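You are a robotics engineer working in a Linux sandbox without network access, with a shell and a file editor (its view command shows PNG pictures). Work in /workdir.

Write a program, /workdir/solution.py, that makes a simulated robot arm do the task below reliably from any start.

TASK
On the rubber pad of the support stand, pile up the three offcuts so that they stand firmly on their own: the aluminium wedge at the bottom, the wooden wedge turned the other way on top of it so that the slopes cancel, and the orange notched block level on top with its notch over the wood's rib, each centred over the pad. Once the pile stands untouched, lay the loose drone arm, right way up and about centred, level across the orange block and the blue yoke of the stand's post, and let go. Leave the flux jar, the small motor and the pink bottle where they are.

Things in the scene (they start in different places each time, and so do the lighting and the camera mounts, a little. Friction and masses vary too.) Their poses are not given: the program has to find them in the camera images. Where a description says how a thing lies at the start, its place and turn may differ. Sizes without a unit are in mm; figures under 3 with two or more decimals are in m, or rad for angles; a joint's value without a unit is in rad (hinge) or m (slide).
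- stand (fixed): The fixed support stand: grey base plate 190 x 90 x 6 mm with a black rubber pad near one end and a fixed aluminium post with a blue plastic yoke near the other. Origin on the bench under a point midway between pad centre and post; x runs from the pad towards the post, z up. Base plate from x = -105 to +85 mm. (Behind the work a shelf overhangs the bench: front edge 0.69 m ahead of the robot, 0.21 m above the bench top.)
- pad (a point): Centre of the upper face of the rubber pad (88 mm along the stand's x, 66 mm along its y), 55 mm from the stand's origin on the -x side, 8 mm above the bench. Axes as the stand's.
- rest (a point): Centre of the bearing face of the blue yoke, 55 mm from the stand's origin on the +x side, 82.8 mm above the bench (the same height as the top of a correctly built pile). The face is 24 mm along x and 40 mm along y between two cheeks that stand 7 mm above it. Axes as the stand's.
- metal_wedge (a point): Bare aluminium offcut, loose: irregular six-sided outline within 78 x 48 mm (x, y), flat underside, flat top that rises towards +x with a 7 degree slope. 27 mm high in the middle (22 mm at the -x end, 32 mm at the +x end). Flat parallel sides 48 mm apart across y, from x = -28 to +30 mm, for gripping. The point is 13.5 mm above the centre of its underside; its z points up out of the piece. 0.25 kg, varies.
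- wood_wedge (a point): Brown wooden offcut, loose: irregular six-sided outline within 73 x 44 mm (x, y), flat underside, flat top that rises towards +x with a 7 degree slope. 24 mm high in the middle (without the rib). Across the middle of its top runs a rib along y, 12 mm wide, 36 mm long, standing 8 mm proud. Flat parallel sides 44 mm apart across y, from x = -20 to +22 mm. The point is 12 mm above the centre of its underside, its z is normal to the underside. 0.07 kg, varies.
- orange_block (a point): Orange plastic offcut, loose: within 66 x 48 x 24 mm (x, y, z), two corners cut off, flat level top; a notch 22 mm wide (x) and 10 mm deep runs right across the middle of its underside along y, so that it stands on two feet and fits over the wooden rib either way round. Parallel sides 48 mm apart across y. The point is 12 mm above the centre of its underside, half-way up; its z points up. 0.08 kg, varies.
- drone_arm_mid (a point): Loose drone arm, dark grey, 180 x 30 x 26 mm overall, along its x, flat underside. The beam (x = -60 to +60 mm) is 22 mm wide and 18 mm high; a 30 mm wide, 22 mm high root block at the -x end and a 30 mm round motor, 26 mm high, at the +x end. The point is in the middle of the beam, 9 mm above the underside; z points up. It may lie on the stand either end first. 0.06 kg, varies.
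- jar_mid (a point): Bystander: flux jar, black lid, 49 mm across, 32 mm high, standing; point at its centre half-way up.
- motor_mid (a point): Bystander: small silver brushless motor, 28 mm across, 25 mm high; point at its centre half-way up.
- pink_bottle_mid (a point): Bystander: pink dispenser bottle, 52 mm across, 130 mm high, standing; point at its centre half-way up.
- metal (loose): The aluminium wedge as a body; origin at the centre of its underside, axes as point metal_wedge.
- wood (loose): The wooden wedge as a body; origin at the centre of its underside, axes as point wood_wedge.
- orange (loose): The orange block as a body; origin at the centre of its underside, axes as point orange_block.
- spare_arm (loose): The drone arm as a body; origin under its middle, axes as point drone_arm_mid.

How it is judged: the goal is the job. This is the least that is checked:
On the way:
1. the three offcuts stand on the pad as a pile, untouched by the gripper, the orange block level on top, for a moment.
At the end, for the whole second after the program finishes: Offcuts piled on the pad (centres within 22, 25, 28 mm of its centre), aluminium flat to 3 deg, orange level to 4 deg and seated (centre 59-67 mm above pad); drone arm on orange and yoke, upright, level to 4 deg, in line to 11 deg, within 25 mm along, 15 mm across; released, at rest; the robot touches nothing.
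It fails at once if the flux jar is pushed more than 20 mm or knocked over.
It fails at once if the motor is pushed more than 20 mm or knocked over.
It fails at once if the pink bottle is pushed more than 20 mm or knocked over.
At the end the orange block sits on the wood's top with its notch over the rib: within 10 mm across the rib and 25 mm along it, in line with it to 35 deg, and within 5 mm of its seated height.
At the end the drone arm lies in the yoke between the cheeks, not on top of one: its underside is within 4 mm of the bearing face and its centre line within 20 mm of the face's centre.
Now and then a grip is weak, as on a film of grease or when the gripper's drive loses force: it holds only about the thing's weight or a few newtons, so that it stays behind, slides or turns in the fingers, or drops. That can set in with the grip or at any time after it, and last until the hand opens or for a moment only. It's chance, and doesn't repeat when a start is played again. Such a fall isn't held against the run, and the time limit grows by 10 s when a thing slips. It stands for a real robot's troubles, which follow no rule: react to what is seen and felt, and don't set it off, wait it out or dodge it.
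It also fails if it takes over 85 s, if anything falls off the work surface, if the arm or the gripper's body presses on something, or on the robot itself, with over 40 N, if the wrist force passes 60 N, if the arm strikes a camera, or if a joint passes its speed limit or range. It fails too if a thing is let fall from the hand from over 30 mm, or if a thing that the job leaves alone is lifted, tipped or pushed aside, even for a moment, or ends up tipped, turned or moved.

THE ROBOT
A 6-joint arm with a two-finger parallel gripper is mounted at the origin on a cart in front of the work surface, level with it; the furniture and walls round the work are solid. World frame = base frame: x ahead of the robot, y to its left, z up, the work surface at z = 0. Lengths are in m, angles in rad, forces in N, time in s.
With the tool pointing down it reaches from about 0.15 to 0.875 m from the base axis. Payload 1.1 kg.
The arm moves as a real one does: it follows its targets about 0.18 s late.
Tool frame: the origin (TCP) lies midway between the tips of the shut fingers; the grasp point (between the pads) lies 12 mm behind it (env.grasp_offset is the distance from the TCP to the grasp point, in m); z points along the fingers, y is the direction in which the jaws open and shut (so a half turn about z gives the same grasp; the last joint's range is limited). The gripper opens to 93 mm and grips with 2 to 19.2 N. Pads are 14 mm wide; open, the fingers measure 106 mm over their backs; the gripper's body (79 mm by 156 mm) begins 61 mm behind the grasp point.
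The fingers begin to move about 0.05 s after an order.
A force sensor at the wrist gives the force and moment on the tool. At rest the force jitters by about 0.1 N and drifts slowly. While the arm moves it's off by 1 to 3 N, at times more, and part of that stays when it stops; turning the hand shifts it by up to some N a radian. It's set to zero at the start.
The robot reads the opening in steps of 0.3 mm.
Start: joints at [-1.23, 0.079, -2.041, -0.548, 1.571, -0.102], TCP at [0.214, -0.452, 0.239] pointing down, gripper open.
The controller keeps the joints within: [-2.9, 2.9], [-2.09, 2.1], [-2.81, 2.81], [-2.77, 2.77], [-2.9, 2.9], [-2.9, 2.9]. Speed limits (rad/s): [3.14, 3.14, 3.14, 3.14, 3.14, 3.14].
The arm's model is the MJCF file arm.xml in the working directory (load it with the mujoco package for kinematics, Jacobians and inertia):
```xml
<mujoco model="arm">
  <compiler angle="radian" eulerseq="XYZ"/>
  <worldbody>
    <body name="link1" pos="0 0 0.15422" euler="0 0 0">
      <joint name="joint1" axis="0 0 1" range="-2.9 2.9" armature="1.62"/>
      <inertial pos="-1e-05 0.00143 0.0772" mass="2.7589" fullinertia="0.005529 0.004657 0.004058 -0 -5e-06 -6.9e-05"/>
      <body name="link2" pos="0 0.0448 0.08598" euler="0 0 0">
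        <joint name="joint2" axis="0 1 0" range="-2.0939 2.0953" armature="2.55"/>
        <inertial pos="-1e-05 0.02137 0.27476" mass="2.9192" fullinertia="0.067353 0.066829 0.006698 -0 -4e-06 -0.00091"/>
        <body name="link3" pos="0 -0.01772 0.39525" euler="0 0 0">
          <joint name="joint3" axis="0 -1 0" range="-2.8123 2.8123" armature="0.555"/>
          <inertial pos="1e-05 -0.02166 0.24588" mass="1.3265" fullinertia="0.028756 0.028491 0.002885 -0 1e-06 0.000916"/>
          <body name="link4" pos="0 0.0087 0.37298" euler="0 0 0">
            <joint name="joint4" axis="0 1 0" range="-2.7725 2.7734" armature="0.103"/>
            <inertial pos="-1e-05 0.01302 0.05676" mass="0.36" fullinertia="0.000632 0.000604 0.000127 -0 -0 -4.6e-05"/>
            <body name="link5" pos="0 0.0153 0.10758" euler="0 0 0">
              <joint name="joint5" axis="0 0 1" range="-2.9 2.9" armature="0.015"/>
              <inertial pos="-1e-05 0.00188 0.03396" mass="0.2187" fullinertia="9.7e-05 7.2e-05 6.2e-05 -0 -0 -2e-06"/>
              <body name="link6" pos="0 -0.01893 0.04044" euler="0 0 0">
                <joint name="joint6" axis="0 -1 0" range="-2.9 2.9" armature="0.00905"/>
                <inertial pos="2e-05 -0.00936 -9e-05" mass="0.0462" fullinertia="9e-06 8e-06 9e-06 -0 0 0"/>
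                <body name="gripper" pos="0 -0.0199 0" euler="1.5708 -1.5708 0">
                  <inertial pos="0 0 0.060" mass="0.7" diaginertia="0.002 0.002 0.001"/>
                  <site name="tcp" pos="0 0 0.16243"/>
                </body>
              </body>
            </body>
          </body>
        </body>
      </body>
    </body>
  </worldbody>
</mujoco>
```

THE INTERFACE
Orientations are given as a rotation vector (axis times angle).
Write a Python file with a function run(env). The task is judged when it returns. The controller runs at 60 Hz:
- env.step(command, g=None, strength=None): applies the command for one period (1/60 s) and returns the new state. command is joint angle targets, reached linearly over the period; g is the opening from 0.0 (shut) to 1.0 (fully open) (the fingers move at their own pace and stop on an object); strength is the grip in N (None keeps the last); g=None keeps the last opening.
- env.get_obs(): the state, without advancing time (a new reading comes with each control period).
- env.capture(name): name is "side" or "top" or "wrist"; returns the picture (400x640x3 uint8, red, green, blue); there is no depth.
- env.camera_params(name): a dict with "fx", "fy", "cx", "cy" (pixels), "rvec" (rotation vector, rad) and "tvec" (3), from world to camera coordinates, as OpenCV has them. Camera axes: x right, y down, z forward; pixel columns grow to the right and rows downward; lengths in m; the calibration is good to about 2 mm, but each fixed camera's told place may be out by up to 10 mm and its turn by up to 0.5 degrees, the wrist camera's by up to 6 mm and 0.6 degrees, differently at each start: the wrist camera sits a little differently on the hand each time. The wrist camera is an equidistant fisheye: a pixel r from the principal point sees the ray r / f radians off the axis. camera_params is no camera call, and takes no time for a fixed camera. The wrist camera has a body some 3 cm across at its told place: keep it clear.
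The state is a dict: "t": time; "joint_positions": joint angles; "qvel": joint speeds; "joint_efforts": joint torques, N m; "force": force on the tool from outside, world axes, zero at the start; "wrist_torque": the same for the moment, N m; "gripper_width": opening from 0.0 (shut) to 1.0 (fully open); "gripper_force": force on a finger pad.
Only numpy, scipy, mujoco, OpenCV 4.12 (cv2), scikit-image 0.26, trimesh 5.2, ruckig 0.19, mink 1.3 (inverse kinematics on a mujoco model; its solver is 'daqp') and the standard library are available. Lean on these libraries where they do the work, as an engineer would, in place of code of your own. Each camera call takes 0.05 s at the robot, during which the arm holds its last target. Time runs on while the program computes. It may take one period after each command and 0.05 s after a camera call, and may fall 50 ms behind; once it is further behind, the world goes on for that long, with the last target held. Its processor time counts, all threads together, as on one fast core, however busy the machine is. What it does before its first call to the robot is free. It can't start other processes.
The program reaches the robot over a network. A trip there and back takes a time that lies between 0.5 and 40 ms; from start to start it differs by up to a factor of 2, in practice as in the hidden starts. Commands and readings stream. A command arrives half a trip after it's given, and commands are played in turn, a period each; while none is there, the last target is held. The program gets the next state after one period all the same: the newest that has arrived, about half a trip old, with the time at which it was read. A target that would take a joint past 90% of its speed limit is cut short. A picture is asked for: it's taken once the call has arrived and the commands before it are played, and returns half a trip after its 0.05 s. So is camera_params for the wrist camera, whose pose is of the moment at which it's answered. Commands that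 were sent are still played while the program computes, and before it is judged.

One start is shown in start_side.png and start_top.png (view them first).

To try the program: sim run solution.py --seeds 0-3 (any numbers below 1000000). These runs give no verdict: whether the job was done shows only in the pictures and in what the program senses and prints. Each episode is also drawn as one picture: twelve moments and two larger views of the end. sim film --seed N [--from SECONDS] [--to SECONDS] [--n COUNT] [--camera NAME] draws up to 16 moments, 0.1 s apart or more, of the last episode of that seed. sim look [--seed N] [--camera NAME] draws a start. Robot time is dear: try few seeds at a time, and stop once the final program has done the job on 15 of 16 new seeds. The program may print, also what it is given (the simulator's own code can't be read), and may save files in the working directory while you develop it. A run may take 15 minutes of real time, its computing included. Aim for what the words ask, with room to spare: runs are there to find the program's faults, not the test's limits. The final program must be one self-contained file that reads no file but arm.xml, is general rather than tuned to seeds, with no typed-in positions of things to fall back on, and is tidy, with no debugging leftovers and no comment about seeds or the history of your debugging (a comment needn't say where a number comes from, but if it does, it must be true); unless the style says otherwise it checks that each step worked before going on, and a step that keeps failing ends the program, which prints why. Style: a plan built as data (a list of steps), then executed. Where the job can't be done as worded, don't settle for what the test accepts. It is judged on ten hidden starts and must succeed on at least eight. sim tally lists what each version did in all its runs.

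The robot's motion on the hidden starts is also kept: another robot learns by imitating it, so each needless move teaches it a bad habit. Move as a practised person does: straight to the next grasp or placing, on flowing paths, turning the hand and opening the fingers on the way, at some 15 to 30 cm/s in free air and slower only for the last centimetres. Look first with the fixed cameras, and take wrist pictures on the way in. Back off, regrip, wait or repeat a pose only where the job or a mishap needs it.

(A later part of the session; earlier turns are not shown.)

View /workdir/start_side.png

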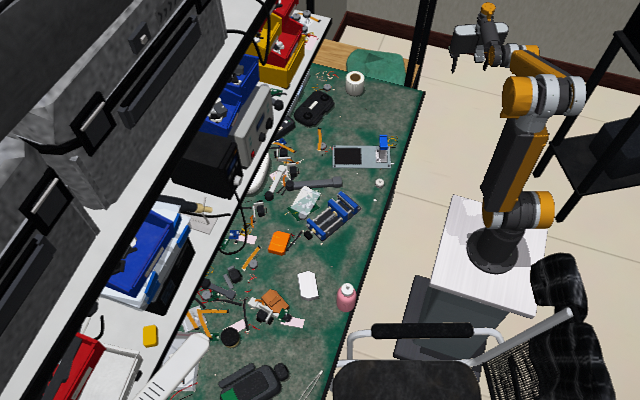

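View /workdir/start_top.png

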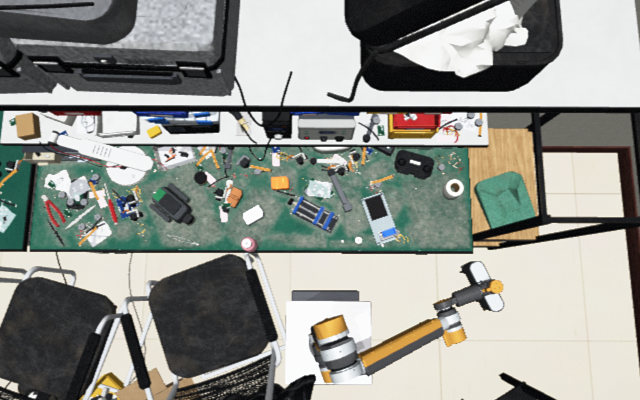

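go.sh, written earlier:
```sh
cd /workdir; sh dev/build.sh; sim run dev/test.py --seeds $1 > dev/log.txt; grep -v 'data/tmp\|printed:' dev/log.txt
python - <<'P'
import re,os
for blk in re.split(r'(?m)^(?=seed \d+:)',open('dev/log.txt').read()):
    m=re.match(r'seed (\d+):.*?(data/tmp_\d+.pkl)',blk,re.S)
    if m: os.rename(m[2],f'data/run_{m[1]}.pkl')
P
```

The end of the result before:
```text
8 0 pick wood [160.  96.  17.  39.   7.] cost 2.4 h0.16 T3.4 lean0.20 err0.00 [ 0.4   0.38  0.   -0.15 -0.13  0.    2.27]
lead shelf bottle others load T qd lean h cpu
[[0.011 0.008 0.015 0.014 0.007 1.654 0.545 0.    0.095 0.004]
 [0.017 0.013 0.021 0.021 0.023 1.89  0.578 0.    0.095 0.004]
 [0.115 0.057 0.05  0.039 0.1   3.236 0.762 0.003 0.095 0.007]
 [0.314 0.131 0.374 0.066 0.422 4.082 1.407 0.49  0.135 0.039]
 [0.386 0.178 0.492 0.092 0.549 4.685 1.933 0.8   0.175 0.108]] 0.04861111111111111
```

```bash
cd /workdir; sh dev/go.sh 2,5,6,12,13,21 | grep -v drawn; python dev/sum.py 2 5 6 12 13 21
```

```text
seed 2: ran (32.11 s, 0.57 s of it while the program computed)
  peaks (forces smoothed over 0.04 s; joint_speed as a share of its limit): {'wrist_N': 7.67, 'joint_speed': 0.29}
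    Done after 30.4 s: the pile stands and the drone arm lies across it.
seed 5: stopped at 58.61 s: the program stopped with an error, or used up its computing time (58.61 s, 4.51 s of it while the program computed)
  peaks (forces smoothed over 0.04 s; joint_speed as a share of its limit): {'wrist_N': 22.29, 'joint_speed': 0.42}
    Traceback (most recent call last):
      File "/workdir/dev/test.py", line 1478, in run
    OSError: [Errno 27] File too large
    30.8 s, check: the drone arm does not stand as it should.
    33.2 s, place: the hand bumped into something.
    44.8 s, check: the drone arm does not stand as it should.
    48.9 s, check: the drone arm does not stand as it should.
    55.0 s, place: the drone arm does not go down into its place.
    Giving up on 'pick drone arm': the drone arm does not go down into its place.
seed 6: stopped at 65.08 s: the program stopped with an error, or used up its computing time (65.08 s, 1.91 s of it while the program computed)
  peaks (forces smoothed over 0.04 s; joint_speed as a share of its limit): {'wrist_N': 14.31, 'joint_speed': 0.57}
    Traceback (most recent call last):
      File "/workdir/dev/test.py", line 1478, in run
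    OSError: [Errno 27] File too large
    12.9 s, place: the grip on the wood went weak.
    31.5 s, check: the drone arm does not stand as it should.
    37.4 s, place: the drone arm does not go down into its place.
    45.9 s, check: the drone arm does not stand as it should.
    51.9 s, place: the drone arm does not go down into its place.
    61.8 s, place: the drone arm does not go down into its place.
    Giving up on 'pick drone arm': the drone arm does not go down into its place.
seed 12: ran (37.04 s, 0.57 s of it while the program computed)
  peaks (forces smoothed over 0.04 s; joint_speed as a share of its limit): {'wrist_N': 4.34, 'joint_speed': 0.54}
    Done after 35.4 s: the pile stands and the drone arm lies across it.
seed 13: ran (35.27 s, 0.56 s of it while the program computed)
  peaks (forces smoothed over 0.04 s; joint_speed as a share of its limit): {'wrist_N': 4.77, 'joint_speed': 0.26}
    Done after 33.6 s: the pile stands and the drone arm lies across it.
seed 21: ran (41.08 s, 0.6 s of it while the program computed)
  peaks (forces smoothed over 0.04 s; joint_speed as a share of its limit): {'wrist_N': 5.25, 'joint_speed': 0.74}
    14.5 s, place: the grip on the wood went weak.
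    17.2 s, place: the grip on the wood went weak.
    Done after 39.4 s: the pile stands and the drone arm lies across it.
6 run
== seed 2 end 30.4
survey bench 0.0
pick metal 0.342 h0.095 cost 5.167 w 0.048 lean 0.2 0.72/7 0.84/31 |grip 47.797 15.396 |off [ 0.676 0.247 -9.371] [ 0. -0. 0.]
place metal 4.458 h0.095 cost 1.5 0.82/71 0.82/71 0.73/71 |touch 8.475 -0.361
check metal 8.625 0.70/71 |seat [-0. -0.1 -0.4 0.3 0. ] on stand [-55. 0.1 7.6]
pick wood 8.692 h0.095 cost 7.705 w 0.044 lean 0.0 0.91/33 0.88/68 0.97/98 |grip 43.889 15.539 |off [ 0. -0.195 -7.772] [-0. 0. -0.]
place wood 12.542 h0.135 cost 1.346 0.82/98 0.92/98 0.90/98 |touch 16.767 0.016
check wood 16.917 0.94/98 |seat [-0.1 -0.1 -0. -0.1 0.1] on stand [-57.6 -0. 34.8]
pick orange 16.992 h0.095 cost 0.879 w 0.048 lean 0.003 0.85/32 0.85/44 0.80/55 |grip 47.797 15.775 |off [-0.189 -0.239 -7.693] [-0. 0. 0.]
place orange 20.417 h0.095 cost 0.444 0.92/65 0.94/75 0.94/75 |touch 24.117 1.309
check orange 24.267 0.95/75 |seat [ 0.2 0.1 1.2 -0.1 0. ] on stand [-55.5 0.6 59.8]
pick drone arm 24.333 h0.095 cost 3.266 w 0.022 lean 0.4 0.69/42 0.84/56 |grip 21.945 15.614 |off [ 2.586 -0.121 -5.019] [ 0. -0. 0.]
place drone arm 26.775 h0.095 cost 0.432 0.76/67 0.65/78 |touch 29.45 0.821
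withdraw drone arm 29.6
check drone arm 30.35 0.62/78 |seat [0.3 0.1 0.9 0.2 0.1] on stand [-0.3 -0.1 83.7]
== seed 5 end 30.4
pick metal 0.467 awk 17.516 h0.135 3.693 0.925 0.86/20 |in hand [ 9.762 -0.033 2.586]
place metal 5.0 h0.135 3.621 0.669 cost 3.212 [ 0.513 -0.181 0.016 0.265 0.538 -0. -0.458] 0.71/32 0.44/50 0.52/63 |touch 9.167 -0.272 0.36/67 |seat error [0.343 0.308 0.197] on stand [-54.657 0.308 8.197] tilt 0.169
pick wood 9.4 awk 0.0 h0.095 2.479 0.537 0.83/95 0.87/114 |in hand [-0.289 0.057 5.808]
place wood 12.458 h0.095 2.953 0.526 cost 1.035 [ 0.518 -0.186 0.041 0.051 0.11 -0. -0.445] 0.89/114 0.91/114 0.91/114 |touch 15.883 0.126 0.94/114 |seat error [ 0.468 -0.483 0.185] on stand [-54.337 1.302 34.853] tilt 6.963
pick orange 16.108 awk 0.0 h0.095 3.113 0.739 0.84/2 0.87/8 0.97/14 |in hand [-0.043 -0.199 5.789]
place orange 19.875 h0.095 3.677 0.736 cost 0.663 [ 0.519 -0.187 0.065 -0.003 0. 0. -0.461] 0.95/25 0.96/35 0.90/46 |touch 23.892 1.362 0.91/57 |seat error [0.662 0.107 1.29 ] on stand [-57.961 1.526 59.652] tilt 0.199
pick drone arm 24.125 awk 0.253 h0.095 1.815 0.275 0.48/107 0.61/107 0.66/107 |in hand [-0.04 -0.227 3.74 ]
place drone arm 26.458 h0.095 2.396 0.278 cost 0.527 [ 0.469 -0.16 0.087 0.001 0. -0. -0.457] 0.54/107 0.65/107 |touch 29.225 0.287 0.66/107 |seat error [0.735 0.352 0.704] on stand [-0.735 -0.352 83.504] tilt 0.004 0.65/107
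== seed 6 end 16.5
pick metal 0.442 awk 0.0 h0.095 3.549 0.883 0.85/33 0.77/58 |in hand [-0.177 -0.151 5.711]
place metal 4.708 h0.095 3.307 0.629 cost 6.743 [ 0.549 -0.219 0.014 0.001 0.001 -0. -0.309] 0.86/90 0.87/120 0.73/120 |touch 8.6 -0.747 0.93/120 |seat error [ 0.288 -0.101 -0.659] on stand [-55.288 0.101 7.341] tilt 0.106
pick wood 8.825 awk 16.627 h0.215 3.812 0.954 0.32/22 0.45/9 0.59/4 |in hand [9.501 0.376 3.027]
place wood 13.233 h0.215 4.687 0.922 cost 42.214 [ 0.555 -0.22 0.043 -0.214 -0.687 0. -3.445] 0.69/31 h0.155 4.133 0.706 cost 42.13 [ 0.555 -0.22 0.042 -0.215 -0.688 0. -3.447] 0.77/66 h0.095 3.674 0.536 cost 41.755 [ 0.555 -0.22 0.042 -0.216 -0.688 0. -3.448] 0.57/86
== seed 12 end 35.3
survey bench 0.0
pick metal 0.325 h0.095 cost 2.664 w 0.048 lean 0.0 0.77/15 |grip 47.797 16.947 |off [-0.052 0.098 -9.273] [ 0. 0. -0.]
place metal 4.475 h0.135 cost 1.333 0.86/43 0.65/62 0.63/78 |touch 8.908 -0.721
check metal 9.042 0.90/78 |seat [ 0.4 -0. -0.5 0.1 0. ] on stand [-55.4 0. 7.5]
pick wood 9.108 h0.095 cost 6.601 w 0.044 lean 0.0 0.50/5 0.41/7 0.56/18 h0.015 cost 5.606 w 0.044 lean 0.001 |grip 43.889 14.969 |off [-0.184 0.118 -7.973] [ 0. -0. 0.]
place wood 16.158 h0.095 cost 2.471 0.91/33 0.88/46 0.91/62 |touch 20.708 0.577
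check wood 20.858 0.92/83 |seat [-0.3 -0. 0.4 -0.1 0. ] on stand [-58. 0.8 35. ]
pick orange 20.925 h0.095 cost 2.346 w 0.048 lean 0.2 0.79/64 0.78/76 0.81/76 |grip 47.797 15.185 |off [-0.955 -0.06 -7.833] [ 0. -0. 0.]
place orange 24.775 h0.095 cost 0.569 0.94/76 0.94/76 0.87/76 |touch 28.875 1.256
check orange 29.025 0.94/76 |seat [0.6 0.1 1.4 0.1 0.1] on stand [-56. 1.4 60. ]
pick drone arm 29.092 h0.095 cost 0.975 w 0.022 lean 0.0 0.71/82 0.91/82 |grip 21.945 15.434 |off [ 0.145 0.125 -4.502] [-0. 0. -0.]
place drone arm 31.508 h0.095 cost 0.481 0.70/82 0.55/82 0.65/82 |touch 34.425 -0.189
withdraw drone arm 34.575
check drone arm 35.325 0.65/82 |seat [0.5 0.3 0. 0.3 0. ] on stand [-0.5 -0.3 82.8]
== seed 13 end 33.5
survey bench 0.0
pick metal 0.408 h0.095 cost 2.808 w 0.048 lean 0.0 0.81/17 0.95/56 |grip 47.797 18.999 |off [-0.03 0.002 -9.373] [-0. 0. 0.]
place metal 4.433 h0.095 cost 1.902 0.87/71 0.89/71 0.76/71 |touch 8.633 0.273
check metal 8.783 0.88/71 |seat [-0.2 0.1 0.4 0.1 0. ] on stand [-55.2 0.1 8.4]
pick wood 8.858 h0.095 cost 1.933 w 0.044 lean 0.2 0.76/81 0.76/81 0.80/81 |grip 43.889 19.008 |off [-0.986 -0.039 -7.876] [-0. 0. -0.]
place wood 12.767 h0.095 cost 0.343 0.75/81 0.95/81 0.80/81 |touch 17.217 -0.205
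check wood 17.367 0.96/81 |seat [ 0.4 -0.1 -0. 0.1 0.1] on stand [-53.9 0.9 35.2]
pick orange 17.45 h0.095 cost 1.988 w 0.048 lean 0.0 0.62/5 0.71/18 0.92/35 |grip 47.797 19.001 |off [-0.191 0.052 -7.681] [ 0. -0. 0.]
place orange 22.05 h0.095 cost 0.963 0.95/44 0.93/53 0.94/63 |touch 26.958 0.638
check orange 27.108 0.93/72 |seat [ 0.4 -0. 0.7 0.1 0.1] on stand [-57.3 1.6 59.5]
pick drone arm 27.192 h0.095 cost 0.042 w 0.022 lean 0.002 0.81/59 0.85/71 |grip 21.644 19.018 |off [ 0.053 0.425 -4.405] [-0. 0. -0.1]
place drone arm 29.625 h0.095 cost 0.007 0.60/71 0.64/71 0.50/71 |touch 32.608 -0.045
withdraw drone arm 32.758
check drone arm 33.525 0.60/71 |seat [ 1.1 -0.1 0.2 0.1 0. ] on stand [-1.1 0.1 83. ]
== seed 21 end 39.4
survey bench 0.0
pick metal 0.342 h0.095 cost 6.652 w 0.076 lean 0.4 0.41/1 0.51/7 0.63/5 |grip 76.055 19.078 |off [-0.987 0.039 -9.261] [-0. 0. 0.1]
place metal 4.992 h0.135 cost 8.401 0.72/9 0.74/12 0.67/21 |touch 10.05 -1.373
check metal 10.2 0.92/41 |seat [ 0.2 0.2 -1. 0.1 0.1] on stand [-55.2 -0.2 7. ]
pick wood 10.275 h0.095 cost 9.508 w 0.044 lean 0.4 0.84/79 0.90/79 |grip 43.889 15.949 |off [ 1.756 0.146 -8.098] [ 0. -0. 0.1]
place wood 14.267 h0.095 cost 2.655
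take_stock wood 14.5
park wood 14.5 h0.015 cost 0.001 |touch 15.983 -1.108
take_stock wood 16.133 0.83/79 |seat [ 0.2 -0.2 -1. 0. 0.2] on stand [-55.2 0.2 7. ]
pick wood 16.267 h0.015 cost 5.054 w 0.044 lean 0.4 |grip 43.889 15.517 |off [ 0.959 -0.159 -8.574] [-0. 0. 0.]
place wood 17.0 h0.095 cost 2.645
take_stock wood 17.217
park wood 17.217 h0.015 cost 0.0 |touch 18.767 -1.131
take_stock wood 18.917 0.82/79 |seat [ 0.2 -0.2 -1. 0. 0.2] on stand [-55.2 0.2 7. ]
pick wood 19.058 h0.015 cost 5.044 w 0.044 lean 0.4 |grip 43.889 16.214 |off [ 0.88 -0.231 -8.682] [-0. 0. 0.]
place wood 19.808 h0.095 cost 2.635 0.79/79 0.84/79 0.85/79 |touch 24.075 0.762
check wood 24.225 0.85/79 |seat [-0.5 -0.1 1. -0.1 0.1] on stand [-58.1 -0.3 35. ]
pick orange 24.292 h0.095 cost 0.054 w 0.048 lean 0.001 0.86/13 0.85/26 0.74/37 |grip 47.797 15.133 |off [-0.219 -0.274 -7.778] [-0. 0. 0.]
place orange 28.342 h0.095 cost 0.024 0.95/48 0.93/58 0.94/67 |touch 32.642 1.335
check orange 32.792 0.94/76 |seat [ 0.5 -0.1 1.4 -0.1 0.1] on stand [-57. 0.3 60.3]
pick drone arm 32.858 h0.095 cost 0.745 w 0.022 lean 0.001 0.55/70 0.65/70 |grip 21.945 15.346 |off [ 0.118 -0.255 -4.525] [-0. 0. 0.1]
place drone arm 35.383 h0.095 cost 0.243 0.64/70 0.75/70 0.70/70 |touch 38.442 0.171
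withdraw drone arm 38.592
check drone arm 39.358 0.55/70 |seat [ 0.8 0.2 0.3 -0. 0. ] on stand [-0.8 -0.2 83.1]
   FORCE DROPS [(14.47, 19.0, 14.2), (14.48, 14.2, 8.1), (17.2, 19.0, 10.7), (17.22, 10.7, 7.0)]
```

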